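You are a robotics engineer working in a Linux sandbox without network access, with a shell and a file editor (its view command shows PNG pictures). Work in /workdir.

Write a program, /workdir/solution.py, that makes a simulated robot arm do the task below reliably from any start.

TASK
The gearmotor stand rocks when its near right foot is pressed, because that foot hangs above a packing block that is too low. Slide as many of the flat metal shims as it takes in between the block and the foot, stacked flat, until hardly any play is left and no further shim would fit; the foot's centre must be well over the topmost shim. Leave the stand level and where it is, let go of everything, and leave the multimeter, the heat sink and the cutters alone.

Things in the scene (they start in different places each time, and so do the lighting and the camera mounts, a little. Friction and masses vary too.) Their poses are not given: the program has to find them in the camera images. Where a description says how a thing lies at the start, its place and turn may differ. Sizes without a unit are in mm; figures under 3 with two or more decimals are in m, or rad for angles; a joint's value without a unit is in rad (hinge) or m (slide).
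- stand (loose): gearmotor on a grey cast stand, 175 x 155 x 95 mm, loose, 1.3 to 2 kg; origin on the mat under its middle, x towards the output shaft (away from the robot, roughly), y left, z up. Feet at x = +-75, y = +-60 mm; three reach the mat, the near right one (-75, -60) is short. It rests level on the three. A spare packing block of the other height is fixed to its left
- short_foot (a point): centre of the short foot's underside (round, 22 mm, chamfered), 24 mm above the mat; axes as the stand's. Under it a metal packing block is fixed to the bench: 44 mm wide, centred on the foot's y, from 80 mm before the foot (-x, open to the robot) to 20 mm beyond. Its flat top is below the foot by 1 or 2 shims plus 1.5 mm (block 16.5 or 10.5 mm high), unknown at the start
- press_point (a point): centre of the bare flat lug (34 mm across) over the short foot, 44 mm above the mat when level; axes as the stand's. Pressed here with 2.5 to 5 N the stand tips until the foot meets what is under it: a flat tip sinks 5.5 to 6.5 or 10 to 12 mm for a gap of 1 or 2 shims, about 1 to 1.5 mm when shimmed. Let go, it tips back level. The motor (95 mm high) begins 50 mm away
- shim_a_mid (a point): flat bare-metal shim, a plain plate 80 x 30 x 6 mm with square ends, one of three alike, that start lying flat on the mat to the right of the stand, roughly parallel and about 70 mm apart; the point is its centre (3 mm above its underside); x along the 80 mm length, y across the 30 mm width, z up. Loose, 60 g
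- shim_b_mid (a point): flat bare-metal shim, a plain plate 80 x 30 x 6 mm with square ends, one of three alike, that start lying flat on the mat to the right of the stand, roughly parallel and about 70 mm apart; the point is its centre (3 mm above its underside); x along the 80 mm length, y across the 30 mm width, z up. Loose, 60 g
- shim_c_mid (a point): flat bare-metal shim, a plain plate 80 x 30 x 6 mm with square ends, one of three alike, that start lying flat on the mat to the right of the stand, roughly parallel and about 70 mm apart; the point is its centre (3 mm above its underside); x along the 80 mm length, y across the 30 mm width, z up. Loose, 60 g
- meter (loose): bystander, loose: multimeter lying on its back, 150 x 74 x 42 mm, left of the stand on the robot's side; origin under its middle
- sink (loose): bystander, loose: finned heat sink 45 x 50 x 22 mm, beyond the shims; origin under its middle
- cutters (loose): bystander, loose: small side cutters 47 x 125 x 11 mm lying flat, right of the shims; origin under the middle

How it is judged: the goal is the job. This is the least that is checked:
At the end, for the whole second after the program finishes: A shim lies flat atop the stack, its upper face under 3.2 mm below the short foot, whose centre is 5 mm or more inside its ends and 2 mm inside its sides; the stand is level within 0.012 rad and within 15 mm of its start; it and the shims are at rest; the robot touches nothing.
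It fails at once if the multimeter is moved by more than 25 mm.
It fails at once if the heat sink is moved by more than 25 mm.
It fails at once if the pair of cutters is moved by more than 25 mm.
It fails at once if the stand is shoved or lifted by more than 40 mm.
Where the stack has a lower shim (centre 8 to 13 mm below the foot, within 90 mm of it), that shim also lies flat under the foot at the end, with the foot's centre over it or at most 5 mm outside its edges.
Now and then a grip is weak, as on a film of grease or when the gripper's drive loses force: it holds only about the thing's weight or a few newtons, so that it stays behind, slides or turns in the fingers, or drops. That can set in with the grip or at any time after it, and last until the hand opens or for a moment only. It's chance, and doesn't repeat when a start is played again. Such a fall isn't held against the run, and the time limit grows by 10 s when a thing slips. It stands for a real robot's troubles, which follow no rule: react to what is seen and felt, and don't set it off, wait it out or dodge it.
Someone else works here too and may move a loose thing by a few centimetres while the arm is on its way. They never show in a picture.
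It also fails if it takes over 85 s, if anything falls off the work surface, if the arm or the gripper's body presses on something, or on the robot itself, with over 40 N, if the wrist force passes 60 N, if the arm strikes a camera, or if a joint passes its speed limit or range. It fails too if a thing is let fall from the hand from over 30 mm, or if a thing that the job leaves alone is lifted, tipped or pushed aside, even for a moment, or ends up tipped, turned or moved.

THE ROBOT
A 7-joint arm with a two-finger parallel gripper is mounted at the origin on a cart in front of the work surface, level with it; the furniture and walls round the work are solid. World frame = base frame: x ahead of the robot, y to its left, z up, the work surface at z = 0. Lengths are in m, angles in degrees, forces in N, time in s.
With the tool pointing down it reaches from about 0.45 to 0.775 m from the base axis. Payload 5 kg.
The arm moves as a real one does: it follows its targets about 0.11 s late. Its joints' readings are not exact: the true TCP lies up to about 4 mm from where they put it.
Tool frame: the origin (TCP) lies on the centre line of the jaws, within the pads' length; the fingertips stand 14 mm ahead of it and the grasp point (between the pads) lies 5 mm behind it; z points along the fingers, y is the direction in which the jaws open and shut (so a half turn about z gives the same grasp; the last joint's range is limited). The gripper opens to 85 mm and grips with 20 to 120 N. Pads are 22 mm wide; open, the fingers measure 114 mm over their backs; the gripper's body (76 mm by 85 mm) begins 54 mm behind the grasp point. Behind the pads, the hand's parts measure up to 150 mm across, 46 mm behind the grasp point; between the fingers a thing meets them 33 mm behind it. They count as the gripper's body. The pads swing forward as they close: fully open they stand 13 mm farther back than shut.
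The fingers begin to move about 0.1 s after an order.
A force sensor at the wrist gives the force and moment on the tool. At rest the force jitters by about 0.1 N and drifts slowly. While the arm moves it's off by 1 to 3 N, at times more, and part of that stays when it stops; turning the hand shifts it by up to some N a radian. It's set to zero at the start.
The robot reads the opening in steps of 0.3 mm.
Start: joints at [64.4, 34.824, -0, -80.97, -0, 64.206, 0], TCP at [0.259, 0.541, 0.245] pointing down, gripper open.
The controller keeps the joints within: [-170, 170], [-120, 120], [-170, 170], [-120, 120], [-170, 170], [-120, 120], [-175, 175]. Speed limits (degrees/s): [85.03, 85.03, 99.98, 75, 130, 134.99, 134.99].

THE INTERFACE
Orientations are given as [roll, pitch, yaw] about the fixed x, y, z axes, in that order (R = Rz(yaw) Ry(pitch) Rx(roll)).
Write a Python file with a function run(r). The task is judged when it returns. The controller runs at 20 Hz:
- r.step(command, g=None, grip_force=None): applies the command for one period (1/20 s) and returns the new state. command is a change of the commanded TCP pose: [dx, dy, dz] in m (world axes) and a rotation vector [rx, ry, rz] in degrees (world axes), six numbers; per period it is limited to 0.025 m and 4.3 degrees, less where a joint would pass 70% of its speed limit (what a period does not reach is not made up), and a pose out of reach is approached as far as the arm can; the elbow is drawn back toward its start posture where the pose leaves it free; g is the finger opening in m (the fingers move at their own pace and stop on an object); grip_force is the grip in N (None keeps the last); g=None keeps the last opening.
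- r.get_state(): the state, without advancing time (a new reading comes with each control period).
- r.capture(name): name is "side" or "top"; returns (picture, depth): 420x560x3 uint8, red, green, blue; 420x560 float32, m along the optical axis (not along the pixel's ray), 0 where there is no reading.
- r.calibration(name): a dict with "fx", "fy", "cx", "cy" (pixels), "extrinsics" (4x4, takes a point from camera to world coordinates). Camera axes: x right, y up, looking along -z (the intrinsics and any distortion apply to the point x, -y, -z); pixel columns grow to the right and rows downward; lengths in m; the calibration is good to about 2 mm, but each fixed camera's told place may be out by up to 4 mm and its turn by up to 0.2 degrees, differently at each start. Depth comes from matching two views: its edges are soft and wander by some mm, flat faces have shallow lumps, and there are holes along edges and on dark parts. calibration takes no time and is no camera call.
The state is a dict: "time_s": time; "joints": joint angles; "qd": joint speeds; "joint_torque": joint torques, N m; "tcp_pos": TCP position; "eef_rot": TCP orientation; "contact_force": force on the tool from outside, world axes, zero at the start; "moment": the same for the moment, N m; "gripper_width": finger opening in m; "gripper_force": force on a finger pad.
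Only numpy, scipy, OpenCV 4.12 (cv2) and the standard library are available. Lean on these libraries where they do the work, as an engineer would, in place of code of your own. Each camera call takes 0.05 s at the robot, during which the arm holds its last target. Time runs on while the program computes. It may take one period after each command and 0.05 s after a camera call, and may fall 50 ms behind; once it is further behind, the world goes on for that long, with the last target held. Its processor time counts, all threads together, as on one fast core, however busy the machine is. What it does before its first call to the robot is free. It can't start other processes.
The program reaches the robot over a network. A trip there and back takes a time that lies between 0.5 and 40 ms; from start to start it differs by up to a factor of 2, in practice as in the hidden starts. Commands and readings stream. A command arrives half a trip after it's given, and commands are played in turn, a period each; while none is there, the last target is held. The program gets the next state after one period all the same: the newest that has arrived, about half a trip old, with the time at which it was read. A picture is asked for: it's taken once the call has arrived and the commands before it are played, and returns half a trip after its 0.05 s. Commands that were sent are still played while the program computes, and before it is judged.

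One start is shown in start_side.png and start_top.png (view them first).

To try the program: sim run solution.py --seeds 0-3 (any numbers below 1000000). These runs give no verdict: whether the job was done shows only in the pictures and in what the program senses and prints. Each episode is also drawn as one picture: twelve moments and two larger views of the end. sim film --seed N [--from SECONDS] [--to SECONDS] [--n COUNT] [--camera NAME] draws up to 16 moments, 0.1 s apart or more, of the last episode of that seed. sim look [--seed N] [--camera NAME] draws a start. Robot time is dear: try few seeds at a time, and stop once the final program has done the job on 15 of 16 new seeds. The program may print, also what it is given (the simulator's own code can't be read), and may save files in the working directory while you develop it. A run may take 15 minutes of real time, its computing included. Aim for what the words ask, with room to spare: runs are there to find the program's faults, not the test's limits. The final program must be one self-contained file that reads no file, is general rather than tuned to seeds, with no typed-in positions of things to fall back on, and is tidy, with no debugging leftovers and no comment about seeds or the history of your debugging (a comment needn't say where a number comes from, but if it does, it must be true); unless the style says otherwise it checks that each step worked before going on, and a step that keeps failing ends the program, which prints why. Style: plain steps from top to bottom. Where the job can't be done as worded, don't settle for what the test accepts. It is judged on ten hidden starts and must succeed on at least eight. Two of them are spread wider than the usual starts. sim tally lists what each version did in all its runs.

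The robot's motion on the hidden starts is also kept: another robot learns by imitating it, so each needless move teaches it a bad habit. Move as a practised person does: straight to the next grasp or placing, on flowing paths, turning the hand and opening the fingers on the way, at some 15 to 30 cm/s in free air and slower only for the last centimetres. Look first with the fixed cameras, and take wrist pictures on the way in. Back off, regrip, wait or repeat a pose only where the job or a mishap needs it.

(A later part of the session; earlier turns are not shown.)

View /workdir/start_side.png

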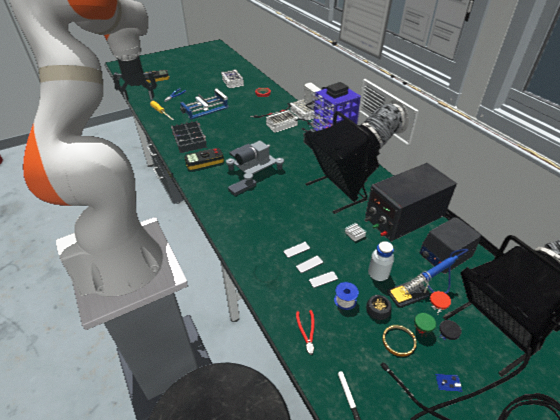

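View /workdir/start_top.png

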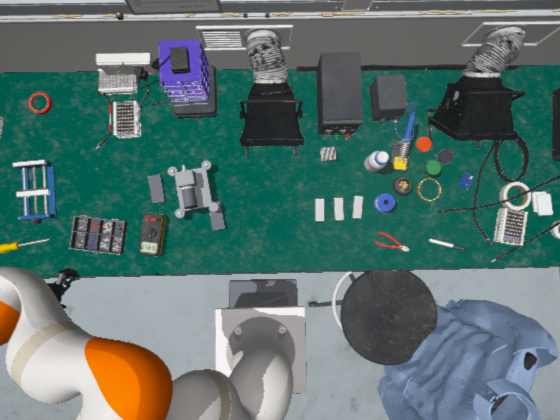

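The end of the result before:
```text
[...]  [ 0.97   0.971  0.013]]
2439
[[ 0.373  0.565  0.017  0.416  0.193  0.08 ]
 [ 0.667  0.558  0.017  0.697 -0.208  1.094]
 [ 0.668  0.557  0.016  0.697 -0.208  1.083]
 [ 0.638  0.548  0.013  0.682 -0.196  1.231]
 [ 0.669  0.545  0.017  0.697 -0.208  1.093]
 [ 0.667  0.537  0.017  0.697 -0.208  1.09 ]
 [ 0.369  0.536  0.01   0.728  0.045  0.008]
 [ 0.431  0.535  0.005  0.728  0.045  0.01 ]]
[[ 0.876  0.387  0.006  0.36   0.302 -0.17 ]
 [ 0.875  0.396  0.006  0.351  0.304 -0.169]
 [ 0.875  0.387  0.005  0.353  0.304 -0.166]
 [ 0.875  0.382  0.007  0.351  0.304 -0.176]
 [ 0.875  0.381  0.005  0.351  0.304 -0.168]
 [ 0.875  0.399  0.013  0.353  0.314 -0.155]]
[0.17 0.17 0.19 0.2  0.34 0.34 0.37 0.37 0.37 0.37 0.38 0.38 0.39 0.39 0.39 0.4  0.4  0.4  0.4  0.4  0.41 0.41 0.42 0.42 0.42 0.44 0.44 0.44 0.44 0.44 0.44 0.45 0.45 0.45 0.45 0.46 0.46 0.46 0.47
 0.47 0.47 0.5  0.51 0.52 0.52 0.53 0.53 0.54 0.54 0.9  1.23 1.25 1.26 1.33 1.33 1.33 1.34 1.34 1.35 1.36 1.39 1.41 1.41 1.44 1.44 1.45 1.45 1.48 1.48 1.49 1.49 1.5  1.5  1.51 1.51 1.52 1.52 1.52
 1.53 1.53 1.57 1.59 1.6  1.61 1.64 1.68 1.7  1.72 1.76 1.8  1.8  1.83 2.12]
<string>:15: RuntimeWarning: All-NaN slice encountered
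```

```bash
cd /workdir; python3 - <<'E'
s=open('solution.py').read()
def rep(a,b):
    global s
    assert s.count(a)==1,(s.count(a),a); s=s.replace(a,b)
a=s.index("        face = to_world(self.stand, grid((-0.072");b=s.index("        self.seated = 0");s=s[:a]+s[b:]
rep('''    bright = bench.top.sample(bench.top.red, to_world(bench.stand, plan)) > 2.2 * bench.block_red
''','''    # A shim is brighter than the stand's lugs, and the block darker.
    lugs = to_world(bench.stand, np.c_[LUGS - [0, LUG_R / 2], np.full(4, LUG_Z)][None])
    threshold = 0.75 * bench.top.sample(bench.top.red, lugs).max()
    bright = bench.top.sample(bench.top.red, to_world(bench.stand, plan)) > threshold
''')
rep("scores.max() > 0.5 and","scores.max() > 0.65 and");rep("good.mean() > 0.55 and","good.mean() > 0.68 and")
open('solution.py','w').write(s)
E
python3 - <<'E'
import show,glob,numpy as np,solution as S
for f in sorted(glob.glob('data/r_*.pkl')):
    r=show.R(f[7:13]);b=S.Bench(r);o=[S.find_stray(b)];T=[p for n,t,p in r.pics[2:] if n=='top']
    for i,p in enumerate(T):
        r.cur['top']=p;b.top.look();b.seated=b.needed-1 if i==len(T)-1 else min(i,b.needed-1)
        q=S.find_stray(b);o.append(q if q is None else np.round(S.to_local(b.stand,q)*1e3))
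    if len(b.shims)!=3 or any(x is not None for x in o):print(f,len(b.shims),o)
E
md5sum solution.py; cat solution.py hook.py | sed 's/^PRESS=False/PRESS=True/' > dev.py; sim run dev.py --seeds 400-407 > d.txt; grep -vE 'drawn|printed|feel|block_error|done:|is in|through' d.txt
```

```text
data/r_c07f92.pkl 3 [None, array([-65.,   2.]), array([-65.,   4.]), None]
e4e11ac7b36ac072669b23029901a7eb  solution.py
seed 400: ran (16.77 s, 0.06 s of it while the program computed)
  peaks (forces smoothed over 0.04 s; joint_speed as a share of its limit): {'wrist_N': 23.52, 'joint_speed': 0.36}
    tag 24320d
    the block is 16.5 mm high: the gap takes 1 shim(s)
      t0.0 choose [ 503.7 -197.4    0.   -10.6    0. ] of 3 stand [478. 144.  -0.]
      t3.7 choose [ 503.7 -197.3    0.   -10.4    0. ] of 3 stand [478. 144.  -0.]
      t5.7 fit [0.1 0.7] good 0.71 ends 0.95
      t10.6 fit [1.9 3.3] good 0.83 ends 0.94
      end t 10.6
      PRESS sink 1.4 mm
      TOP nose 15.8 aside -0.9 width 30.7  stand moved [ 0.3 -0.7  0.3]
seed 401: ran (16.25 s, 0.07 s of it while the program computed)
  peaks (forces smoothed over 0.04 s; joint_speed as a share of its limit): {'wrist_N': 24.88, 'joint_speed': 0.34}
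    tag b05710
    the block is 16.5 mm high: the gap takes 1 shim(s)
      t0.0 choose [ 451.2 -140.5    0.    -5.1    0. ] of 3 stand [516. 122.  28.]
      t3.4 choose [ 451.6 -141.6    0.    -5.     0. ] of 3 stand [516. 122.  28.]
      t5.5 fit [0.2 0.9] good 0.59 ends 0.88
      t10.2 fit [1.3 1.9] good 0.83 ends 0.79
      end t 10.2
      PRESS sink 1.4 mm
      TOP nose 18.5 aside 2.7 width 31.1  stand moved [-0.2 -0.4 -0. ]
seed 402: stopped at 3.87 s: the arm or the gripper's body pressed on something with over 40 N (gripper body/arm wrist3 on fume_extractor_c24) (3.87 s, 0.07 s of it while the program computed)
  peaks (forces smoothed over 0.04 s; joint_speed as a share of its limit): {'wrist_N': 52.45, 'joint_speed': 0.28}
    tag 8a480e
    the block is 16.5 mm high: the gap takes 1 shim(s)
      t0.0 choose [ 595.6 -131.3    0.   -13.9   10.5] of 3 stand [428. 111.  -4.]
      t3.6 choose [ 595.3 -131.4    0.   -14.7   10.5] of 3 stand [428. 111.  -4.]
seed 403: ran (16.0 s, 0.07 s of it while the program computed)
  peaks (forces smoothed over 0.04 s; joint_speed as a share of its limit): {'wrist_N': 19.1, 'joint_speed': 0.33}
    tag cc89ee
    the block is 16.5 mm high: the gap takes 1 shim(s)
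      t0.0 choose [565.8 -30.8   0.  -14.3   0. ] of 3 stand [497. 158.  14.]
      t3.2 choose [565.8 -31.    0.  -14.    0. ] of 3 stand [497. 158.  14.]
      t5.2 fit [ 0.2 -1. ] good 0.79 ends 0.91
      t9.8 fit [-0.8  0.5] good 0.87 ends 0.97
      end t 9.8
      PRESS sink 1.4 mm
      TOP nose 17.8 aside 1.4 width 30.3  stand moved [-0.6  0.1 -0.1]
seed 404: ran (24.58 s, 0.07 s of it while the program computed)
  peaks (forces smoothed over 0.04 s; joint_speed as a share of its limit): {'wrist_N': 20.87, 'joint_speed': 0.45}
    tag 879ba5
    the block is 10.5 mm high: the gap takes 2 shim(s)
      t0.0 choose [ 373.7 -210.4    0.   -11.3    0. ] of 3 stand [483. 182. -23.]
      t3.7 choose [ 373.4 -211.1    0.   -10.2    0. ] of 3 stand [483. 182. -23.]
      t5.8 fit [-0.   1.2] good 0.78 ends 0.93
      t10.7 fit [-0.8  1.7] good 0.88 ends 1.00
      t10.7 choose [ 349.1 -279.9    0.   -11.1    0. ] of 2 stand [483. 180. -23.]
      t12.5 choose [ 348.6 -280.6    0.   -10.1    0. ] of 2 stand [483. 180. -23.]
      t13.5 fit [0.4 0.7] good 0.84 ends 0.84
      t18.6 fit [-0.5  1.8] good 0.83 ends 0.95
      end t 18.6
      PRESS sink 1.5 mm
      TOP nose 14.1 aside -1.7 width 30.6  stand moved [-0.8 -1.3 -0.1]
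seed 405: ran (16.52 s, 0.06 s of it while the program computed)
  peaks (forces smoothed over 0.04 s; joint_speed as a share of its limit): {'wrist_N': 20.42, 'joint_speed': 0.38}
    tag 6fb0f9
    the block is 16.5 mm high: the gap takes 1 shim(s)
      t0.0 choose [ 404.9 -209.3    0.   -10.6    1.5] of 3 stand [480.  72.   2.]
      t3.7 choose [ 404.8 -210.3    0.    -9.9    1.5] of 3 stand [480.  72.   2.]
      t5.8 fit [-0.1 -3.5] good 0.72 ends 0.85
      t10.4 fit [0.5 1.5] good 0.86 ends 0.82
      end t 10.4
      PRESS sink 1.4 mm
      TOP nose 16.6 aside -0.7 width 30.0  stand moved [-1.6  0.1 -0.3]
seed 406: ran (16.36 s, 0.07 s of it while the program computed)
  peaks (forces smoothed over 0.04 s; joint_speed as a share of its limit): {'wrist_N': 19.28, 'joint_speed': 0.36}
    tag 36c060
    the block is 16.5 mm high: the gap takes 1 shim(s)
      t0.0 choose [ 564.5 -106.7    0.    -1.3    3. ] of 3 stand [449. 123. -18.]
      t3.4 choose [ 564.5 -107.2    0.    -1.3    3. ] of 3 stand [449. 123. -18.]
      t5.4 fit [0.3 3.4] good 0.62 ends 0.79
      t10.3 fit [-1.5  2. ] good 0.90 ends 0.87
      end t 10.3
      PRESS sink 1.4 mm
      TOP nose 27.0 aside 2.3 width 29.3  stand moved [-0.1  0.1  0. ]
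seed 407: ran (16.45 s, 0.07 s of it while the program computed)
  peaks (forces smoothed over 0.04 s; joint_speed as a share of its limit): {'wrist_N': 22.18, 'joint_speed': 0.35}
    tag 7031b1
    the block is 16.5 mm high: the gap takes 1 shim(s)
      t0.0 choose [ 450.6 -166.3    0.    -8.9    0. ] of 3 stand [529. 160.  15.]
      t3.5 choose [ 450.6 -166.5    0.    -8.5    0. ] of 3 stand [529. 160.  15.]
      t5.6 fit [-0.2  2.8] good 0.77 ends 0.94
      t10.4 fit [-4. -0.] good 0.92 ends 0.82
      end t 10.4
      PRESS sink 1.4 mm
      TOP nose 16.1 aside -0.5 width 29.9  stand moved [-0.2 -0.5  0. ]
8 run
```

```bash
cd /workdir; python3 - <<'E'
import show,glob,numpy as np,solution as S,cv2
from v import cloud
from scipy.spatial import cKDTree
from scipy.spatial.transform import Rotation as Ro
np.set_printoptions(precision=0,suppress=True,linewidth=200)
ims=[]
for tag in ('8a480e','03379a','cc89ee','36c060','2891cd'):
    r=show.R(tag);P=[]
    for n in('top','side'):
        d=cv2.medianBlur(r.cur[n][1],3);W=cloud(d,r.cal[n])[d>0];P.append(W[(W[:,2]>.06)&(W[:,0]>.6)&(W[:,0]<1)&(W[:,1]<.1)&(W[:,1]>-.55)])
    T=cKDTree(np.vstack(P));s=np.arange(.05,.36,.05);best=np.full(len(s),9.)
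    for c,g,st in r.log:
        if st['tcp_pos'][1]>0:continue
        z=Ro.from_euler('xyz',st['eef_rot'],degrees=True).as_matrix()[:,2];best=np.minimum(best,T.query(st['tcp_pos']+.014*z-s[:,None]*z)[0])
    print(tag,best*1e3,r.log[-1][2]['tcp_pos']*1e3)
    if tag=='8a480e':
        a=np.zeros((700,1400,3),'u1')
        for W,dx in zip(P,(0,400)):
            col=cv2.applyColorMap(np.clip(W[:,2]/.35*255,0,255).astype('u1')[:,None],cv2.COLORMAP_TURBO)[:,0]
            for w,c in zip(W,col):cv2.circle(a,(int((w[0]-.6)*1e3)+dx,int((.12-w[1])*1e3)),2,c.tolist(),-1)
        W=np.vstack(P);W=W[W[:,1]>-.15]
        for w in W:cv2.circle(a,(int((w[0]-.6)*1e3)+900,600-int(w[2]*1e3)),1,(255,255,255))
r=show.R('36c060');b=S.Bench(r);r.cur['top']=r.pics[-1][2];b.top.look();a[:250,900:1300]=cv2.resize(show.crop(b.top,S.to_world(b.stand,[-.03,0,.02])),(400,250))
cv2.imwrite('o.png',a)
E
```

View /workdir/o.png

```bash
cd /workdir; grep 'seed 402 drawn' d.txt; cp $(grep 'seed 402 drawn' d.txt | awk '{print $NF}') f.png
```

View /workdir/f.png

```text
8a480e [ 64.  47.  47.  52.  83. 124. 169.] [ 601. -118.   78.]
03379a [ 92.  83.  77.  83.  84.  99. 132.] [559. 306. 204.]
cc89ee [133. 119. 109. 104. 105. 120. 149.] [368. 370. 204.]
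36c060 [108.  98. 100. 101. 102. 112. 140.] [325. 332. 204.]
2891cd [ 96.  91. 102. 115. 119. 134. 162.] [343. 361. 204.]
```

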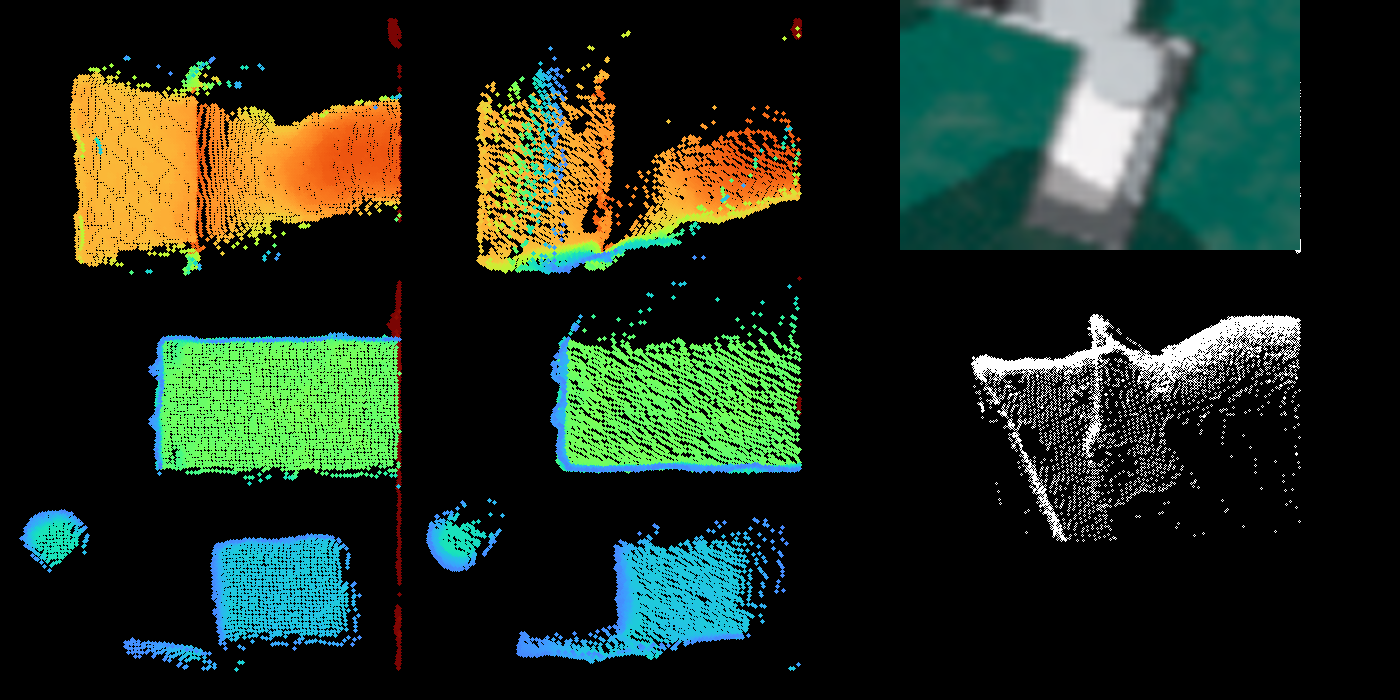

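```text
seed 402 drawn, picture: /workdir/pics/film_66_402.png
```

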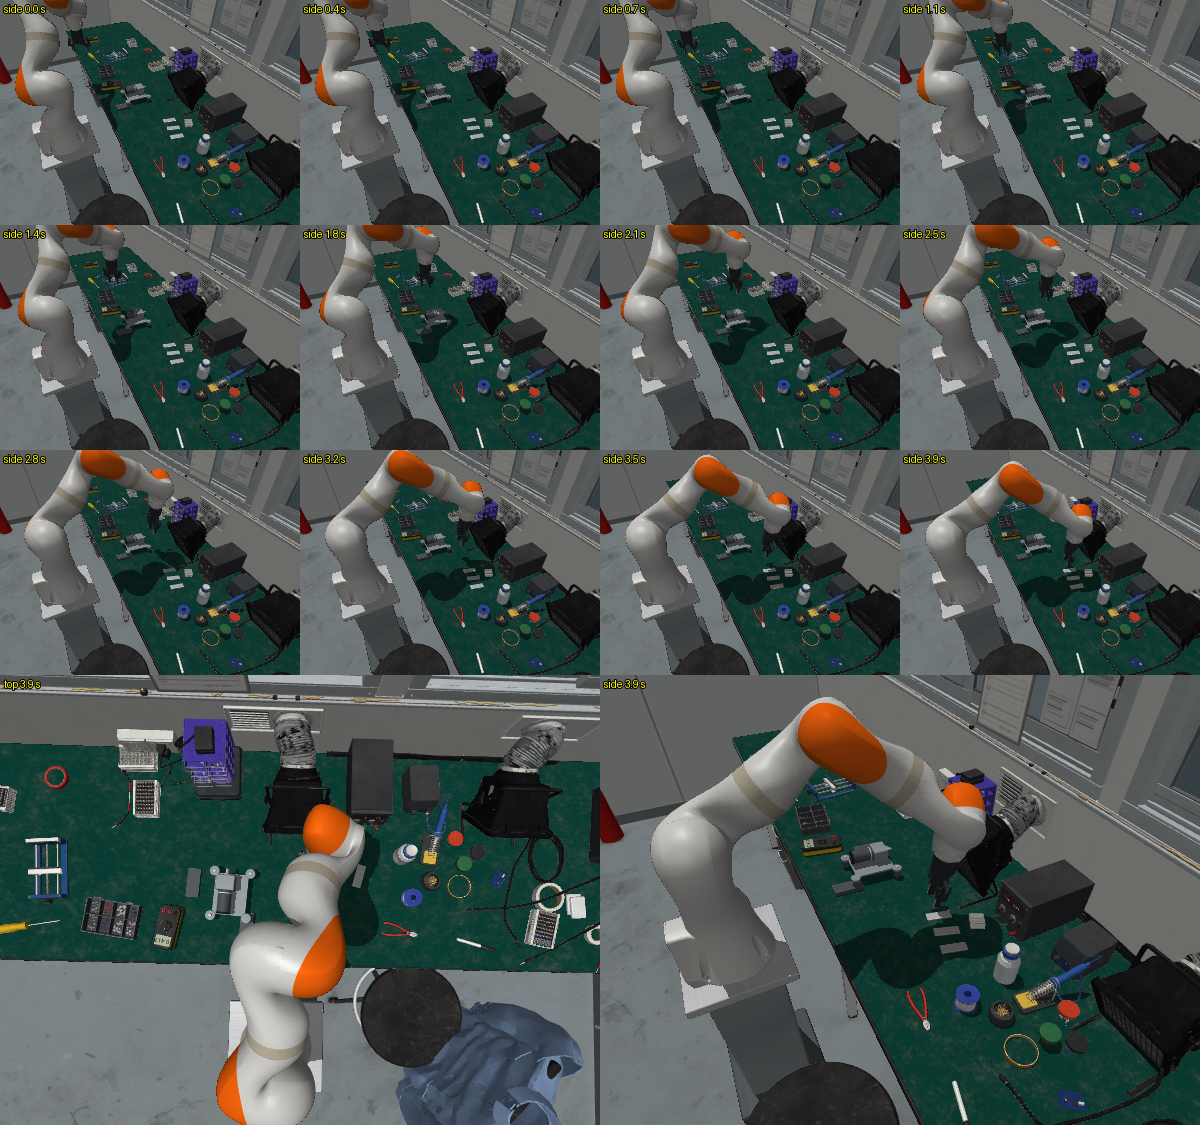

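```bash
cd /workdir; python3 - <<'E'
s=open('solution.py').read()
def rep(a,b):
    global s
    assert s.count(a)==1,(s.count(a),a); s=s.replace(a,b)
rep("from scipy.optimize import least_squares\n","from scipy.ndimage import gaussian_filter1d, maximum_filter1d\nfrom scipy.optimize import least_squares\nfrom scipy.spatial import cKDTree\n")
rep("OPEN, RELEASE =","LEANS = np.radians(sorted(range(-16, 17), key=abs))\nOPEN, RELEASE =")
rep('''class Bench:
''','''class Clutter:
    """The things on the bench that stand tall enough to be in the way of hand and wrist."""

    ALONG_HAND = np.arange(0.06, 0.35, 0.03)                        # from the fingertips up
    ROOM = np.interp(ALONG_HAND, [0.16, 0.22], [0.065, 0.085])      # wanted round the hand's axis

    def __init__(self, top):
        depth = cv2.medianBlur(top.depth, 3)[::2, ::2]
        rows, columns = np.nonzero(depth)
        rays = np.c_[(2 * np.c_[columns, rows] - top.centre) / top.focal, np.ones(len(rows))]
        points = top.place + (rays * depth[rows, columns, None]) @ top.axes.T
        self.tree = cKDTree(points[(points[:, 2] > 0.115) & in_box(points, (0.48, 0.95), (-0.7, 0.6))])

    def lack(self, poses):
        """By how much each pose of the hand comes too near."""
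        poses = np.asarray(poses)
        yaw, lean = poses[:, 3], poses[:, 4]
        up = np.c_[np.sin(lean) * np.cos(yaw), np.sin(lean) * np.sin(yaw), np.cos(lean)]
        axis = poses[:, None, :3] + self.ALONG_HAND[:, None] * up[:, None]
        distances = self.tree.query(axis, distance_upper_bound=self.ROOM.max())[0]
        return np.clip(self.ROOM - distances, 0, None).max(axis=1)


class Bench:
''')
rep("        self.seated = 0\n","        self.clutter = Clutter(self.top)\n        self.seated = 0\n")
rep('''    def __init__(self, r):
        self.r = r
        self.state''','''    def __init__(self, r, clutter):
        self.r, self.clutter = r, clutter
        self.state''')
a=s.index("    def move(self");b=s.index("        lengths = np.r_[0")
s=s[:a]+'''    def plan_path(self, poses):
        """A path to the last pose that rounds off the others, on an arc about the base."""
        corners = np.array([self.pose, *poses])
        corners[:, :2] = np.c_[np.hypot(*corners[:, :2].T), np.arctan2(corners[:, 1], corners[:, 0])]
        degree = min(2, len(poses))
        knots = np.pad(np.linspace(0, 1, len(corners) - degree + 1), degree, mode="edge")
        share = np.linspace(0, 1, 120)
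        path = BSpline(knots, corners, degree)(share)
        outward = np.c_[np.cos(path[:, 1]), np.sin(path[:, 1])]
        path[:, :2] = path[:, :1] * outward
        # Bend it towards the base where it would pass too near the clutter.
        for _ in range(5):
            lack = self.clutter.lack(path)
            if lack.max() < 0.002:
                break
            bend = gaussian_filter1d(maximum_filter1d(lack, 31), 10) * np.sin(np.pi * share)
            path[:, :2] -= bend[:, None] * outward
        return path

    def move(self, *poses, speed=FAST, end_speed=0.0, max_force=15.0):
        """Flow along a path, watching for knocks and for the loss of the shim."""
        path = self.plan_path(poses)
'''+s[b:]
a=s.index("def in_reach");b=s.index("def finger_room")
s=s[:a]+'''def in_reach(pose):
    wrist = to_world(pose[[0, 1, 3]], [TIP_TO_WRIST * np.sin(pose[4]), 0])
    return WRIST_REACH[0] < np.hypot(*wrist) < WRIST_REACH[1]


def can_work_at(bench, pose):
    """Whether the hand reaches this place and has room to come down to it and leave it."""
    way = [at_height(pose, z) for z in (0.0, 0.04, 0.11)] + [round_base(pose, d, CARRY_Z) for d in (-0.025, 0.02)]
    return in_reach(pose) and not bench.clutter.lack(way).any()


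def ahead_of(pose, distance):
    return pose + np.r_[turn(pose[3]) @ [distance, 0], 0, 0, 0]


def grasp_leaning(bench, shim, lean):
    behind = GRIP_BEHIND + 0.03 * max(np.sin(lean), 0)
    while behind < 0.03 and np.linalg.norm(to_world(shim, [-behind, 0]) - bench.stand[:2]) < 0.036:
        behind += 0.002
    pose = np.r_[to_world(shim, [-behind, 0]), 0, shim[2], lean]
    return SimpleNamespace(shim=shim, behind=behind, pose=pose, draw_in=0.0)


def plan_grasp(bench, shim):
    """How to grip a shim, or None. The hand leans no more than it must, here and at the block.

    Where no one lean suits both places, the grasp serves to draw the shim nearer to the base.
    """
    bearing = np.arctan2(shim[1], shim[0]) / 2 + bench.stand[2] / 2
    shim = np.r_[shim[:2], bearing + (shim[2] - bearing + np.pi / 2) % np.pi - np.pi / 2]
    for_block, for_shim = [], []
    for lean in LEANS:
        grasp = grasp_leaning(bench, shim, lean)
        suits_shim = can_work_at(bench, grasp.pose)
        suits_block = (in_reach(hand_at_foot(bench, grasp, NOSE_START, 0))
                       and can_work_at(bench, hand_at_foot(bench, grasp, NOSE_HOME, 0)))
        if suits_shim and suits_block:
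            return grasp
        for_shim += [grasp] * suits_shim
        for_block += [grasp] * suits_block
    if for_shim and for_block:
        for distance in np.arange(0.03, 0.15, 0.01):
            if all(can_work_at(bench, ahead_of(g.pose, -distance)) for g in (for_shim[0], for_block[0])):
                for_shim[0].draw_in = distance + 0.015
                return for_shim[0]
    return None


'''+s[b:]
rep('''        for_shim += [grasp] * suits_shim
        for_block += [grasp] * suits_block
''','''        if suits_shim:
            for_shim.append(grasp)
        if suits_block:
            for_block.append(grasp)
''')
rep('''            cost = np.linalg.norm(grasp.shim[:2] - bench.stand[:2]) + grasp.pose[4] + 20 * max(lack)
''','''            cost = (np.linalg.norm(grasp.shim[:2] - bench.stand[:2]) + abs(grasp.pose[4]) + 20 * max(lack)
                    + 0.6 * (grasp.draw_in > 0))
''')
rep("    if grasp is None:\n        raise GiveUp(\"a shim lies askew","    if grasp is None or grasp.draw_in:\n        raise GiveUp(\"a shim lies askew")
rep('''def pick_from_block''','''def draw_nearer(arm, bench, grasp):
    """Bring the shim towards the base, just off the mat, and leave it there for a better grasp."""
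    near = ahead_of(arm.pose, -grasp.draw_in)
    arm.move(at_height(arm.pose, grasp.z + 0.006), at_height(near, grasp.z + 0.006),
             at_height(near, grasp.z + HOVER))
    arm.let_go()
    look_again(arm, bench)


def look_again(arm, bench):
    """Lift the empty hand out of the side camera's way and find the shims."""
    z = max(arm.pose[2], CARRY_Z + 0.01)
    arm.move(at_height(arm.pose, z), round_base(arm.pose, 0.02, z), max_force=25.0)
    bench.look_for_shims()


def pick_from_block''')
rep('''        bench.stray = find_stray(bench)
    else:
        z = max(arm.pose[2], CARRY_Z + 0.01)
        arm.move(at_height(arm.pose, z), round_base(arm.pose, 0.02, z), max_force=25.0)
    bench.look_for_shims()
''','''        bench.stray = find_stray(bench)
        bench.look_for_shims()
    else:
        look_again(arm, bench)
''')
a=s.index("    forward = np.r_[turn(spot[3])");b=s.index("    arm.move(at_height(spot, spot[2] + lever)")
s=s[:a]+'''    while not can_work_at(bench, ahead_of(spot, lever)) and in_reach(ahead_of(spot, -0.01)):
        spot = ahead_of(spot, -0.01)
    front, high = ahead_of(spot, lever), spot[2] + CARRY_Z + 0.035
    arm.move(at_height(arm.pose, max(arm.pose[2], high - 0.04)), at_height(arm.pose, high), at_height(front, high),
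             at_height(front, spot[2] + lever + 0.004), end_speed=SLIDING, max_force=25.0)
'''+s[b:]
rep("    arm = Arm(r)\n","    arm = Arm(r, bench.clutter)\n")
rep('''            carry_to_block(arm, bench, grasp)
            set''','''            if grasp.draw_in:
                drawn += 1
                draw_nearer(arm, bench, grasp)
                if drawn > 2 * SHIM_COUNT:
                    raise GiveUp("the shims cannot be brought to where the hand has room")
                continue
            carry_to_block(arm, bench, grasp)
            set''')
rep("    mishaps = 0\n","    mishaps = drawn = 0\n")
open('solution.py','w').write(s)
h=open('hook.py').read()
h=h.replace("a=Arm(R)","a=Arm(R,b.clutter)").replace("'of',len","'draw %.2f'%g.draw_in,'of',len").replace("p=np.r_[b.stand[:2],.09,b.stand[2],0]","p=np.r_[b.stand[:2],.09,b.stand[2],0];p[4]=next(l for l in LEANS if can_work_at(b,np.r_[p[:4],l]))")
h=h.replace("        _run(R);_after(R)","        _run(R)\n        if _B:print('  least room %.0f mm short'%(1e3*_B[0].clutter.lack([np.r_[l[2]['tcp_pos']-[0,0,.014],np.radians(l[2]['eef_rot'][[2,1]])] for l in R.log]).max()));_after(R)")
open('hook.py','w').write(h)
E
cat > off2.py <<'E'
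import show,glob,time,numpy as np,solution as S
np.set_printoptions(precision=0,suppress=True)
seen=set()
for f in sorted(glob.glob('data/r_*.pkl')):
    r=show.R(f[7:13]);k=r.cal['top']['extrinsics'][0,0]
    if k in seen:continue
    seen.add(k);b=S.Bench(r);t=time.process_time();g=S.choose_grasp(b);dt=time.process_time()-t;G=[S.plan_grasp(b,s) for s in sorted(b.shims,key=lambda s:-s[1])]
    if any(x is None or x.pose[4] or x.draw_in for x in G):print(f[7:13],b.clutter.tree.n,b.stand*[1e3,1e3,57],g.pose[:2]*1e3,'%.3f'%dt,[x and (round(np.degrees(x.pose[4])),round(float(x.draw_in),2)) for x in G])
E
python3 off2.py; cat solution.py hook.py | sed 's/^PRESS=False/PRESS=True/' > dev.py; sim run dev.py --seeds 402 | grep -v drawn
```

```text
24b66e 2710 [578. 171. -18.] [422.  -4.] 0.003 [(0, 0.0), (1, 0.0), (0, 0.0)]
36c060 2639 [449. 123. -18.] [ 565. -107.] 0.006 [(3, 0.0), (3, 0.0), (3, 0.0)]
4a66f2 2683 [443. 138. -15.] [504. -34.] 0.006 [(4, 0.0), (4, 0.0), (4, 0.0)]
4afd2e 2778 [448. 162. -16.] [402. -99.] 0.003 [(1, 0.0), (0, 0.0), (0, 0.0)]
6fb0f9 2651 [480.  72.   2.] [ 405. -209.] 0.004 [(2, 0.0), (2, 0.0), (2, 0.0)]
873bfb 2499 [453. 144.  -7.] [ 506. -189.] 0.005 [(2, 0.0), (2, 0.0), (2, 0.0)]
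8a480e 2740 [428. 111.  -4.] [ 585. -199.] 0.016 [(-2, 0.07), (11, 0.0), (11, 0.0)]
a0e206 2633 [428.  74. -14.] [ 431. -219.] 0.013 [(12, 0.0), (12, 0.0), (12, 0.0)]
b12877 2588 [458.  35. -14.] [ 403. -205.] 0.008 [(7, 0.0), (7, 0.0), (7, 0.0)]
seed 402: ran (17.39 s, 0.06 s of it while the program computed)
  peaks (forces smoothed over 0.04 s; joint_speed as a share of its limit): {'wrist_N': 18.51, 'joint_speed': 0.44}
  printed:
    tag 0a3341
    the block is 16.5 mm high: the gap takes 1 shim(s)
      t0.0 choose [ 584.8 -198.8    0.   -17.8   11. ] draw 0.00 of 3 stand [428. 111.  -4.]
      t3.8 choose [ 584.9 -198.3    0.   -20.7   11. ] draw 0.00 of 3 stand [428. 111.  -4.]
      t5.6 feel from 1.5 to -10.0: -3.07  xyerr [-0. -0. -0.  0.]
      t6.0 fit [1.4 0.8] good 0.56 ends 0.71
      t7.9 through 0.00
      t9.3 feel from 20.6 to 15.1: 17.25  xyerr [-0.1  0.  -0.   0.2]
      block_error None
      t11.2 fit [1.3 3.6] good 0.95 ends 0.94
    shim 1 is in: the foot's centre is 18 mm from its end and 4 mm off its middle line
    done: no further shim would fit
      least room 3 mm short
      end t 11.2
      PRESS sink 1.4 mm
      TOP nose 18.5 aside 3.3 width 29.2  stand moved [-0.8  0.2  0.1]
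1 run
```

```bash
cd /workdir; sed 's/+ 0.6 \* (grasp.draw_in > 0)/- 0.6 * (grasp.draw_in > 0)/; s/^PRESS=True/PRESS=False/' dev.py > devt.py; sim run devt.py --seeds 402 | grep -v drawn
sed "s/^        if early > .*/        if not bench.touched_early:/; s/^PRESS=True/PRESS=False/" dev.py > devt.py; sim run devt.py --seeds 3 | grep -v drawn
```

```text
seed 402: ran (16.78 s, 0.07 s of it while the program computed)
  peaks (forces smoothed over 0.04 s; joint_speed as a share of its limit): {'wrist_N': 18.3, 'joint_speed': 0.52}
  printed:
    tag e9f63a
    the block is 16.5 mm high: the gap takes 1 shim(s)
      t0.0 choose [ 600.9 -132.6    0.   -13.9   -2. ] draw 0.07 of 3 stand [428. 111.  -4.]
      t3.6 choose [ 600.7 -133.2    0.   -15.3   -1. ] draw 0.07 of 3 stand [428. 111.  -4.]
      t5.2 feel from 1.5 to -10.0: -2.57  xyerr [ 0.  -0.  -0.2  0.2]
      t5.6 fit [0.9 2. ] good 0.65 ends 0.90
      t7.2 choose [ 533.8 -113.3    0.   -17.9   11. ] draw 0.00 of 3 stand [428. 109.  -4.]
      t7.2 choose [ 533.8 -113.3    0.   -17.9   11. ] draw 0.00 of 3 stand [428. 109.  -4.]
      t8.6 fit [1.  4.2] good 0.61 ends 0.73
      t10.2 through 0.00
      t11.5 feel from 21.1 to 15.6: 17.97  xyerr [-0.   0.   0.1  0.2]
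      block_error None
      t13.4 fit [0.5 2.8] good 0.96 ends 0.96
    shim 1 is in: the foot's centre is 17 mm from its end and 3 mm off its middle line
    done: no further shim would fit
      least room 0 mm short
      end t 13.4
      TOP nose 18.0 aside 2.9 width 29.6  stand moved [-0.5 -0.6  0.4]
1 run
seed 3: ran (31.83 s, 0.07 s of it while the program computed)
  peaks (forces smoothed over 0.04 s; joint_speed as a share of its limit): {'wrist_N': 16.45, 'joint_speed': 0.32}
  printed:
    tag 17ebe0
    the block is 10.5 mm high: the gap takes 2 shim(s)
      t0.0 choose [591.5 -49.4   0.   -8.8   0. ] draw 0.00 of 3 stand [635.  72.  11.]
      t3.2 choose [590.9 -50.8   0.   -8.4   0. ] draw 0.00 of 3 stand [635.  72.  11.]
      t4.8 feel from 1.5 to -10.0: -2.39  xyerr [ 0.  -0.1 -0.1  0.1]
      t5.2 fit [ 0.3 -1.5] good 0.76 ends 0.92
    mishap: the shim slipped out of the fingers
      stray None
      t7.3 choose [590.  -47.8   0.   -9.7   0. ] draw 0.00 of 3 stand [636.  74.  11.]
      t8.5 choose [589.4 -49.1   0.   -9.2   0. ] draw 0.00 of 3 stand [636.  74.  11.]
      t9.5 fit [-0.1 -0.5] good 0.75 ends 0.90
    mishap: the shim slipped out of the fingers
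      t10.6 choose [589.6 -48.9   0.   -9.3   0. ] draw 0.00 of 3 stand [636.  74.  11.]
      t10.6 choose [589.6 -48.9   0.   -9.3   0. ] draw 0.00 of 3 stand [636.  74.  11.]
      t11.8 fit [-0.3 -0.4] good 0.77 ends 0.93
      t12.8 through 0.00
      t14.1 feel from 15.3 to 9.8: 12.71  xyerr [-0.  -0.   0.   0.3]
    mishap: the shim met the stack too early
      t17.6 choose [540.2 -40.5   0.   -8.9   0. ] draw 0.00 of 3 stand [636.  74.  11.]
      t17.6 choose [540.2 -40.5   0.   -8.9   0. ] draw 0.00 of 3 stand [636.  74.  11.]
      t18.8 fit [-0.2 -0.3] good 0.79 ends 0.91
      t19.8 through 0.00
      t21.0 feel from 15.3 to 9.8: 12.9  xyerr [-0.  -0.   0.   0.2]
      block_error 0.09
      t22.6 fit [3.1 2. ] good 0.82 ends 0.88
    shim 1 is in: the foot's centre is 20 mm from its end and 2 mm off its middle line
      t22.6 choose [ 585.1 -114.9    0.   -14.9    0. ] draw 0.00 of 2 stand [636.  74.  11.]
      t23.4 choose [ 584.4 -116.     0.   -16.     0. ] draw 0.00 of 2 stand [636.  74.  11.]
      t24.5 fit [0.5 0.1] good 0.81 ends 0.88
      t25.7 through 0.00
      t26.7 feel from 21.4 to 19.5: None  xyerr [0. 0. 0. 0.]
      block_error 0.09
      t28.4 fit [-0.4 -1.3] good 0.83 ends 0.77
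    shim 2 is in: the foot's centre is 17 mm from its end and 1 mm off its middle line
    done: no further shim would fit
      least room 0 mm short
      end t 28.4
      TOP nose 18.4 aside 0.1 width 30.4  stand moved [-0.3 -0.8  0.4]
1 run
```

```bash
cd /workdir; md5sum solution.py; sim run dev.py --seeds 500-507 > e.txt; grep -vE 'drawn|printed|feel|block_error|done:|through|choose| fit|tag|end t' e.txt | sed 's/(forces.*limit)//'
```

```text
589316a21d4fac4cf858593a9a7ba4b7  solution.py
seed 500: ran (21.07 s, 0.08 s of it while the program computed)
  peaks : {'wrist_N': 23.48, 'joint_speed': 0.35}
    the block is 10.5 mm high: the gap takes 2 shim(s)
    shim 1 is in: the foot's centre is 18 mm from its end and 2 mm off its middle line
    shim 2 is in: the foot's centre is 19 mm from its end and 1 mm off its middle line
      least room 0 mm short
      PRESS sink 1.3 mm
      TOP nose 18.4 aside -0.3 width 30.7  stand moved [-0.3 -0.4  0.1]
seed 501: ran (16.47 s, 0.09 s of it while the program computed)
  peaks : {'wrist_N': 19.05, 'joint_speed': 0.41}
    the block is 16.5 mm high: the gap takes 1 shim(s)
    shim 1 is in: the foot's centre is 16 mm from its end and 3 mm off its middle line
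      least room 0 mm short
      PRESS sink 1.5 mm
      TOP nose 14.5 aside -6.7 width 28.4  stand moved [-0.3 -0.7 -0.2]
seed 502: ran (15.95 s, 0.07 s of it while the program computed)
  peaks : {'wrist_N': 23.03, 'joint_speed': 0.35}
    the block is 16.5 mm high: the gap takes 1 shim(s)
    shim 1 is in: the foot's centre is 17 mm from its end and 0 mm off its middle line
      least room 0 mm short
      PRESS sink 1.4 mm
      TOP nose 19.1 aside 0.8 width 29.8  stand moved [-0.6 -0.8 -0. ]
seed 503: ran (21.52 s, 0.07 s of it while the program computed)
  peaks : {'wrist_N': 19.94, 'joint_speed': 0.32}
    the block is 10.5 mm high: the gap takes 2 shim(s)
    shim 1 is in: the foot's centre is 16 mm from its end and 2 mm off its middle line
    shim 2 is in: the foot's centre is 23 mm from its end and 2 mm off its middle line
      least room 0 mm short
      PRESS sink 1.3 mm
      TOP nose 19.3 aside 3.9 width 30.3  stand moved [-2.8 -0.3 -0.8]
seed 504: ran (15.83 s, 0.07 s of it while the program computed)
  peaks : {'wrist_N': 22.32, 'joint_speed': 0.36}
    the block is 16.5 mm high: the gap takes 1 shim(s)
    shim 1 is in: the foot's centre is 14 mm from its end and 2 mm off its middle line
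      least room 0 mm short
      PRESS sink 1.4 mm
      TOP nose 15.1 aside 0.6 width 29.6  stand moved [-0.1 -0.8  0.2]
seed 505: ran (16.44 s, 0.07 s of it while the program computed)
  peaks : {'wrist_N': 27.05, 'joint_speed': 0.38}
    the block is 16.5 mm high: the gap takes 1 shim(s)
    shim 1 is in: the foot's centre is 16 mm from its end and 4 mm off its middle line
      least room 0 mm short
      PRESS sink 1.3 mm
      TOP nose 16.9 aside 3.0 width 30.4  stand moved [-0.6  0.2 -0.1]
seed 506: ran (16.83 s, 0.07 s of it while the program computed)
  peaks : {'wrist_N': 23.95, 'joint_speed': 0.35}
    the block is 16.5 mm high: the gap takes 1 shim(s)
    shim 1 is in: the foot's centre is 17 mm from its end and 2 mm off its middle line
      least room 0 mm short
      PRESS sink 1.3 mm
      TOP nose 18.1 aside 2.9 width 29.9  stand moved [-0.4 -0.2  0.2]
seed 507: ran (16.88 s, 0.07 s of it while the program computed)
  peaks : {'wrist_N': 22.76, 'joint_speed': 0.41}
    the block is 16.5 mm high: the gap takes 1 shim(s)
    shim 1 is in: the foot's centre is 18 mm from its end and 1 mm off its middle line
      least room 0 mm short
      PRESS sink 1.5 mm
      TOP nose 28.8 aside 3.0 width 27.8  stand moved [ 0.6 -0.4  0.2]
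8 run
```

```bash
cd /workdir; sim run dev.py --seeds 508-515 > f.txt; grep -vE 'drawn|printed|feel|block_error|done:|through|choose| fit|tag|end t' f.txt | sed 's/(forces.*limit)//'
python3 - <<'E'
import show,re,cv2,numpy as np,solution as S
ims=[]
for i,tag in enumerate(re.findall(r'tag (\w+)',open('e.txt').read()+open('f.txt').read())):
    r=show.R(tag);b=S.Bench(r);r.cur['top']=r.pics[-1][2];b.top.look();im=show.crop(b.top,S.to_world(b.stand,[-.03,0,.02]),w=22,h=20,Z=8);cv2.putText(im,str(500+i),(5,25),0,.8,(0,255,255),2);ims.append(im)
cv2.imwrite('o.png',np.vstack([np.hstack(ims[i:i+4]) for i in range(0,16,4)]))
E
```

View /workdir/o.png

```text
seed 508: ran (16.37 s, 0.08 s of it while the program computed)
  peaks : {'wrist_N': 21.01, 'joint_speed': 0.38}
    the block is 16.5 mm high: the gap takes 1 shim(s)
    shim 1 is in: the foot's centre is 16 mm from its end and 1 mm off its middle line
      least room 0 mm short
      PRESS sink 1.4 mm
      TOP nose 17.8 aside 2.6 width 29.7  stand moved [-0.3  0.  -0. ]
seed 509: ran (15.42 s, 0.08 s of it while the program computed)
  peaks : {'wrist_N': 17.97, 'joint_speed': 0.34}
    the block is 16.5 mm high: the gap takes 1 shim(s)
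    shim 1 is in: the foot's centre is 19 mm from its end and 4 mm off its middle line
      least room 0 mm short
      PRESS sink 1.5 mm
      TOP nose 20.6 aside 2.2 width 29.6  stand moved [-0.5  0.3 -0.2]
seed 510: ran (16.22 s, 0.1 s of it while the program computed)
  peaks : {'wrist_N': 19.06, 'joint_speed': 0.41}
    the block is 16.5 mm high: the gap takes 1 shim(s)
    shim 1 is in: the foot's centre is 17 mm from its end and 4 mm off its middle line
      least room 0 mm short
      PRESS sink 1.5 mm
      TOP nose 14.7 aside -0.8 width 31.9  stand moved [-0.4  0.1  0.2]
seed 511: ran (22.47 s, 0.08 s of it while the program computed)
  peaks : {'wrist_N': 22.68, 'joint_speed': 0.36}
    the block is 10.5 mm high: the gap takes 2 shim(s)
    shim 1 is in: the foot's centre is 18 mm from its end and 0 mm off its middle line
    shim 2 is in: the foot's centre is 18 mm from its end and 0 mm off its middle line
      least room 0 mm short
      PRESS sink 1.3 mm
      TOP nose 15.9 aside 0.4 width 30.4  stand moved [ 0.  -1.4 -0.1]
seed 512: ran (16.33 s, 0.07 s of it while the program computed)
  peaks : {'wrist_N': 21.73, 'joint_speed': 0.33}
    the block is 16.5 mm high: the gap takes 1 shim(s)
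    shim 1 is in: the foot's centre is 19 mm from its end and 2 mm off its middle line
      least room 0 mm short
      PRESS sink 1.3 mm
      TOP nose 18.2 aside 0.5 width 30.1  stand moved [-0.5 -0.1  0.1]
seed 513: ran (32.9 s, 0.07 s of it while the program computed)
  peaks : {'wrist_N': 23.21, 'joint_speed': 0.38}
    the block is 10.5 mm high: the gap takes 2 shim(s)
    shim 1 is in: the foot's centre is 14 mm from its end and 1 mm off its middle line
    mishap: the shim did not meet the stack at the height that was seen
    shim 2 is in: the foot's centre is 15 mm from its end and 1 mm off its middle line
      least room 0 mm short
      PRESS sink 1.3 mm
      TOP nose 26.9 aside 1.6 width 30.1  stand moved [ 0.   0.  -0.2]
seed 514: ran (23.27 s, 0.07 s of it while the program computed)
  peaks : {'wrist_N': 18.08, 'joint_speed': 0.39}
    the block is 10.5 mm high: the gap takes 2 shim(s)
    shim 1 is in: the foot's centre is 15 mm from its end and 1 mm off its middle line
    shim 2 is in: the foot's centre is 17 mm from its end and 1 mm off its middle line
      least room 0 mm short
      PRESS sink 1.3 mm
      TOP nose 16.9 aside 0.7 width 30.7  stand moved [-0.6  0.1  0.1]
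seed 515: ran (15.58 s, 0.07 s of it while the program computed)
  peaks : {'wrist_N': 21.97, 'joint_speed': 0.35}
    the block is 16.5 mm high: the gap takes 1 shim(s)
    shim 1 is in: the foot's centre is 21 mm from its end and 2 mm off its middle line
      least room 0 mm short
      PRESS sink 1.2 mm
      TOP nose 18.2 aside 0.8 width 30.4  stand moved [-1.9 -0.2 -0.3]
8 run
```

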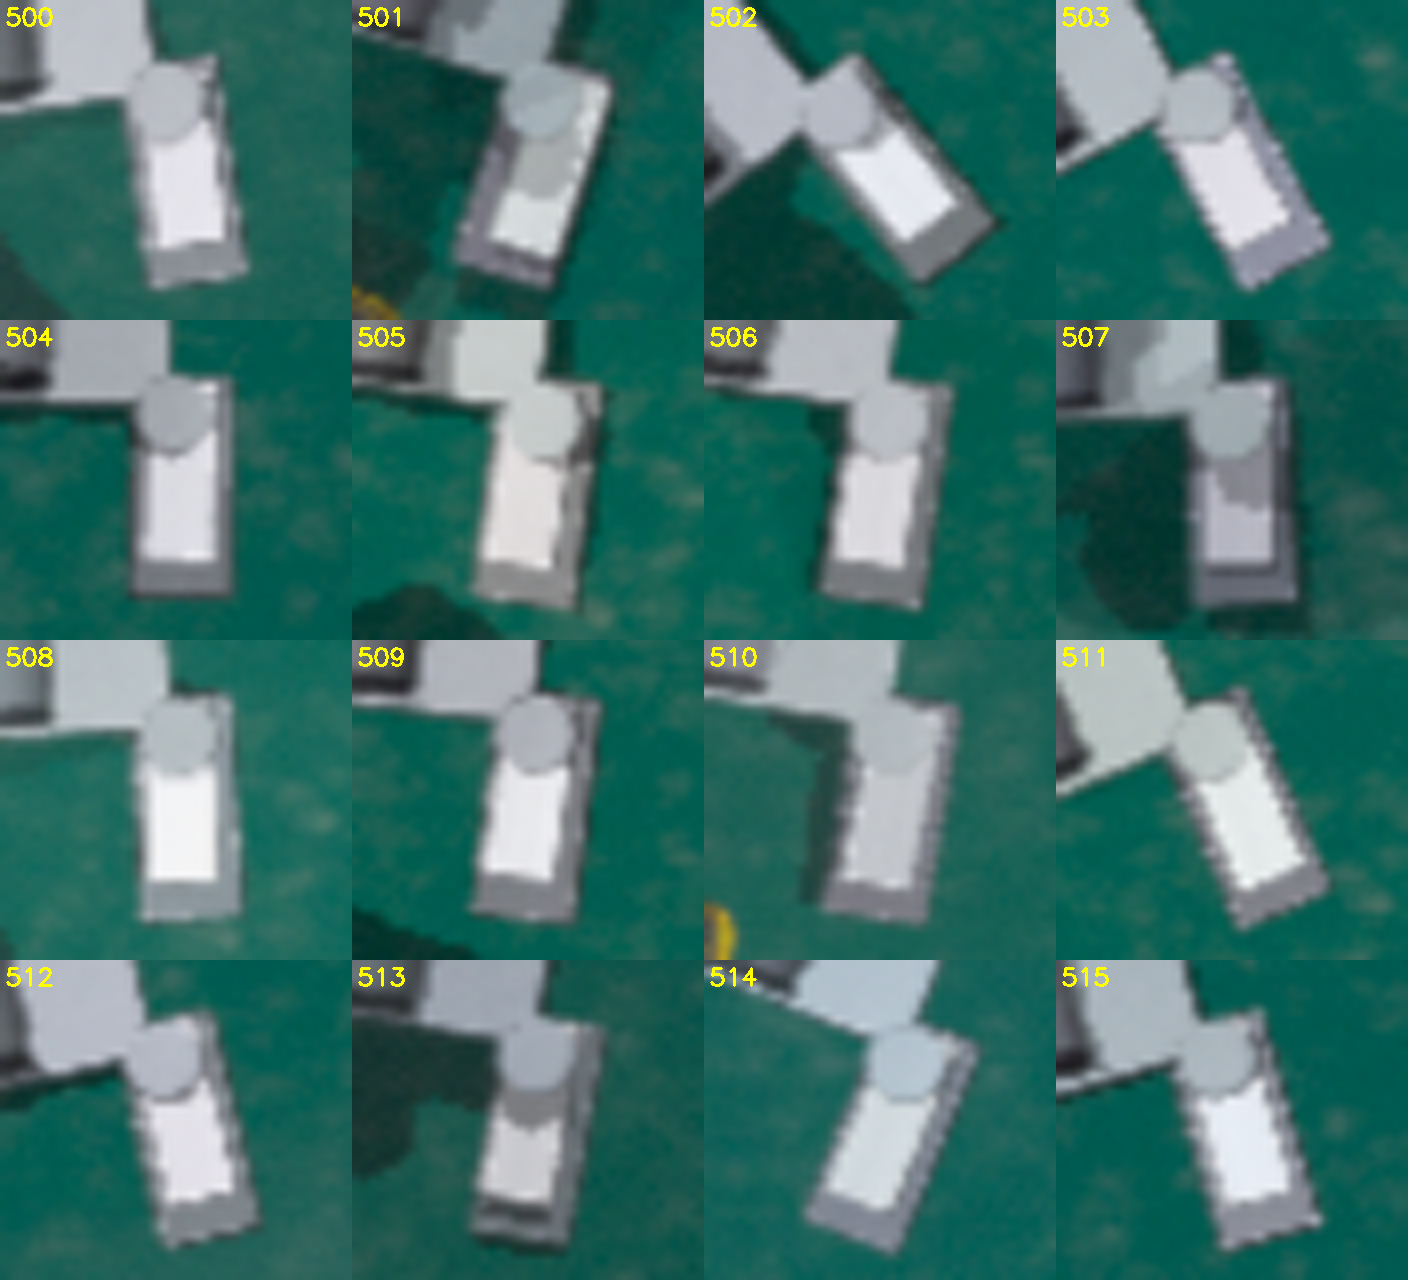

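```bash
cd /workdir; python3 - <<'E'
import show,re,numpy as np,solution as S
np.set_printoptions(precision=1,suppress=True)
txt=open('e.txt').read()+open('f.txt').read();tags=re.findall(r'tag (\w+)',txt);ends=list(map(float,re.findall(r'end t ([\d.]+)',txt)));print(ends)
for i,tag in enumerate(tags):
    r=show.R(tag);top=S.Camera(r,'top');p=S.find_stand(top);r.cur['top']=r.pics[-1][2];top.look();q=top.fit(S.lug_edges(),p)[0]
    L=[l[2] for l in r.log if l[2]['time_s']<=ends[i]];held=[s['gripper_force'] for a,s in zip(L,L[3:]) if .026<s['gripper_width']<.0305 and .026<a['gripper_width']<.0305]
    print(500+i,(q-p)*[1e3,1e3,57.3],'min pad %.0f'%np.percentile(held,5))
E
grep -A28 'seed 513:' f.txt | grep -E 'feel|block_e|mishap'; sim run solution.py --seeds 600-601; md5sum solution.py; head -c $(stat -c%s solution.py) dev.py | md5sum; grep -nE "seed|open\(|debug" solution.py; sim tally | tail -8
```

```text
[15.0, 10.4, 9.8, 15.4, 9.8, 10.3, 10.7, 10.7, 10.2, 9.3, 10.2, 16.4, 10.2, 26.9, 17.2, 9.6]
500 [-0.3 -0.3  0.1] min pad 25
501 [-0.1 -0.9  0.3] min pad 25
502 [-0.6 -0.5 -0.2] min pad 25
503 [-2.5 -0.2 -0.6] min pad 25
504 [-0.  -0.7  0.2] min pad 25
505 [-0.9  0.4 -0.1] min pad 25
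506 [-0.5 -0.3 -0. ] min pad 25
507 [ 0.5 -0.3  0. ] min pad 25
508 [-0.3  0.3 -0.1] min pad 25
509 [-0.5  0.3 -0. ] min pad 25
510 [-0.3  0.1 -0.1] min pad 25
511 [ 0.1 -1.3  0.1] min pad 25
512 [-0.4 -0.4  0.2] min pad 25
513 [-0.1  0.2 -0. ] min pad 12
514 [-0.5  0.2 -0.2] min pad 25
515 [-2.5  0.2 -0.6] min pad 25
      t5.1 feel from 1.5 to -10.0: -2.81  xyerr [ 0.1 -0.   0.   0.1]
      t8.6 feel from 14.9 to 9.4: 11.55  xyerr [ 0.2  0.  -0.  -0.2]
      block_error None
      t16.3 feel from 20.9 to 15.4: None  xyerr [ 0.1  0.1 -0.  -0.1]
    mishap: the shim did not meet the stack at the height that was seen
      t25.0 feel from 20.9 to 15.4: 18.46  xyerr [-0.1  0.   0.2  0.2]
      block_error 0.07
seed 600: ran (18.94 s, 0.07 s of it while the program computed)
  peaks (forces smoothed over 0.04 s; joint_speed as a share of its limit): {'wrist_N': 20.68, 'joint_speed': 0.34}
  printed:
    the block is 10.5 mm high: the gap takes 2 shim(s)
    shim 1 is in: the foot's centre is 16 mm from its end and 0 mm off its middle line
    shim 2 is in: the foot's centre is 15 mm from its end and 1 mm off its middle line
    done: no further shim would fit
seed 601: ran (14.07 s, 0.07 s of it while the program computed)
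  peaks (forces smoothed over 0.04 s; joint_speed as a share of its limit): {'wrist_N': 20.66, 'joint_speed': 0.35}
  printed:
    the block is 16.5 mm high: the gap takes 1 shim(s)
    mishap: the shim slipped out of the fingers
    shim 1 is in: the foot's centre is 16 mm from its end and 1 mm off its middle line
    done: no further shim would fit
seed 600 drawn, picture: /workdir/pics/film_87_600.png
seed 601 drawn, picture: /workdir/pics/film_87_601.png
2 run
589316a21d4fac4cf858593a9a7ba4b7  solution.py
589316a21d4fac4cf858593a9a7ba4b7  -
version 16, dev.py: 1 runs, on seeds 205; peak wrist force 19 N, highest fall 0 mm, largest shift of a thing to be left alone 0 mm
version 17, devt.py: 1 runs, on seeds 202; peak wrist force 17 N, highest fall 0 mm, largest shift of a thing to be left alone 0 mm
version 18, dev.py: 8 runs, on seeds 300-307; peak wrist force 22 N, highest fall 0 mm, largest shift of a thing to be left alone 0 mm
version 19, dev.py: 8 runs, on seeds 400-407; peak wrist force 52 N, highest fall 0 mm, largest shift of a thing to be left alone 0 mm
version 20, dev.py: 17 runs, on seeds 402,500-515; peak wrist force 27 N, highest fall 3 mm, largest shift of a thing to be left alone 0 mm
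version 21, devt.py: 1 runs, on seeds 402; peak wrist force 18 N, highest fall 0 mm, largest shift of a thing to be left alone 0 mm
version 22, devt.py: 1 runs, on seeds 3; peak wrist force 16 N, highest fall 3 mm, largest shift of a thing to be left alone 0 mm
version 23, solution.py as it stands: 2 runs, on seeds 600-601; peak wrist force 21 N, highest fall 0 mm, largest shift of a thing to be left alone 0 mm
```

```bash
cd /workdir; python3 - <<'E'
import show,re,numpy as np,solution as S
np.set_printoptions(precision=1,suppress=True)
tags=re.findall(r'tag (\w+)',open('e.txt').read()+open('f.txt').read());E=S.lug_edges()[14:];o=[]
for tag in tags:
    r=show.R(tag);top=S.Camera(r,'top');p=top.fit(E,S.find_stand(top))[0];r.cur['top']=r.pics[-1][2];top.look();o.append(np.linalg.norm((top.fit(E,p)[0]-p)[:2])*1e3)
print(np.array(o))
E
sim tally | head -16 | cut -c1-170; mkdir -p dev && mv *.txt *.py v0.png v1.png o.png f.png all.png data dev/ && mv dev/solution.py . ; ls
```

```text
[0.2 0.1 0.3 0.5 0.3 0.2 0.2 0.3 0.1 0.3 0.2 0.1 0.2 0.4 0.2 0.9]
versions 1-11: 30 runs
version 12, devt.py: 1 runs, on seeds 8; peak wrist force 19 N, highest fall 1 mm, largest shift of a thing to be left alone 0 mm
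version 13, dev.py: 1 runs, on seeds 8; peak wrist force 28 N, highest fall 3 mm, largest shift of a thing to be left alone 0 mm
version 14, dev.py: 8 runs, on seeds 100-107; peak wrist force 26 N, highest fall 0 mm, largest shift of a thing to be left alone 0 mm
version 15, dev.py: 8 runs, on seeds 200-207; peak wrist force 23 N, highest fall 0 mm, largest shift of a thing to be left alone 0 mm
version 16, dev.py: 1 runs, on seeds 205; peak wrist force 19 N, highest fall 0 mm, largest shift of a thing to be left alone 0 mm
version 17, devt.py: 1 runs, on seeds 202; peak wrist force 17 N, highest fall 0 mm, largest shift of a thing to be left alone 0 mm
version 18, dev.py: 8 runs, on seeds 300-307; peak wrist force 22 N, highest fall 0 mm, largest shift of a thing to be left alone 0 mm
version 19, dev.py: 8 runs, on seeds 400-407; peak wrist force 52 N, highest fall 0 mm, largest shift of a thing to be left alone 0 mm
version 20, dev.py: 17 runs, on seeds 402,500-515; peak wrist force 27 N, highest fall 3 mm, largest shift of a thing to be left alone 0 mm
version 21, devt.py: 1 runs, on seeds 402; peak wrist force 18 N, highest fall 0 mm, largest shift of a thing to be left alone 0 mm
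version 22, devt.py: 1 runs, on seeds 3; peak wrist force 16 N, highest fall 3 mm, largest shift of a thing to be left alone 0 mm
version 23, solution.py as it stands: 2 runs, on seeds 600-601; peak wrist force 21 N, highest fall 0 mm, largest shift of a thing to be left alone 0 mm
dev
pics
solution.py
start_side.png
start_top.png
```

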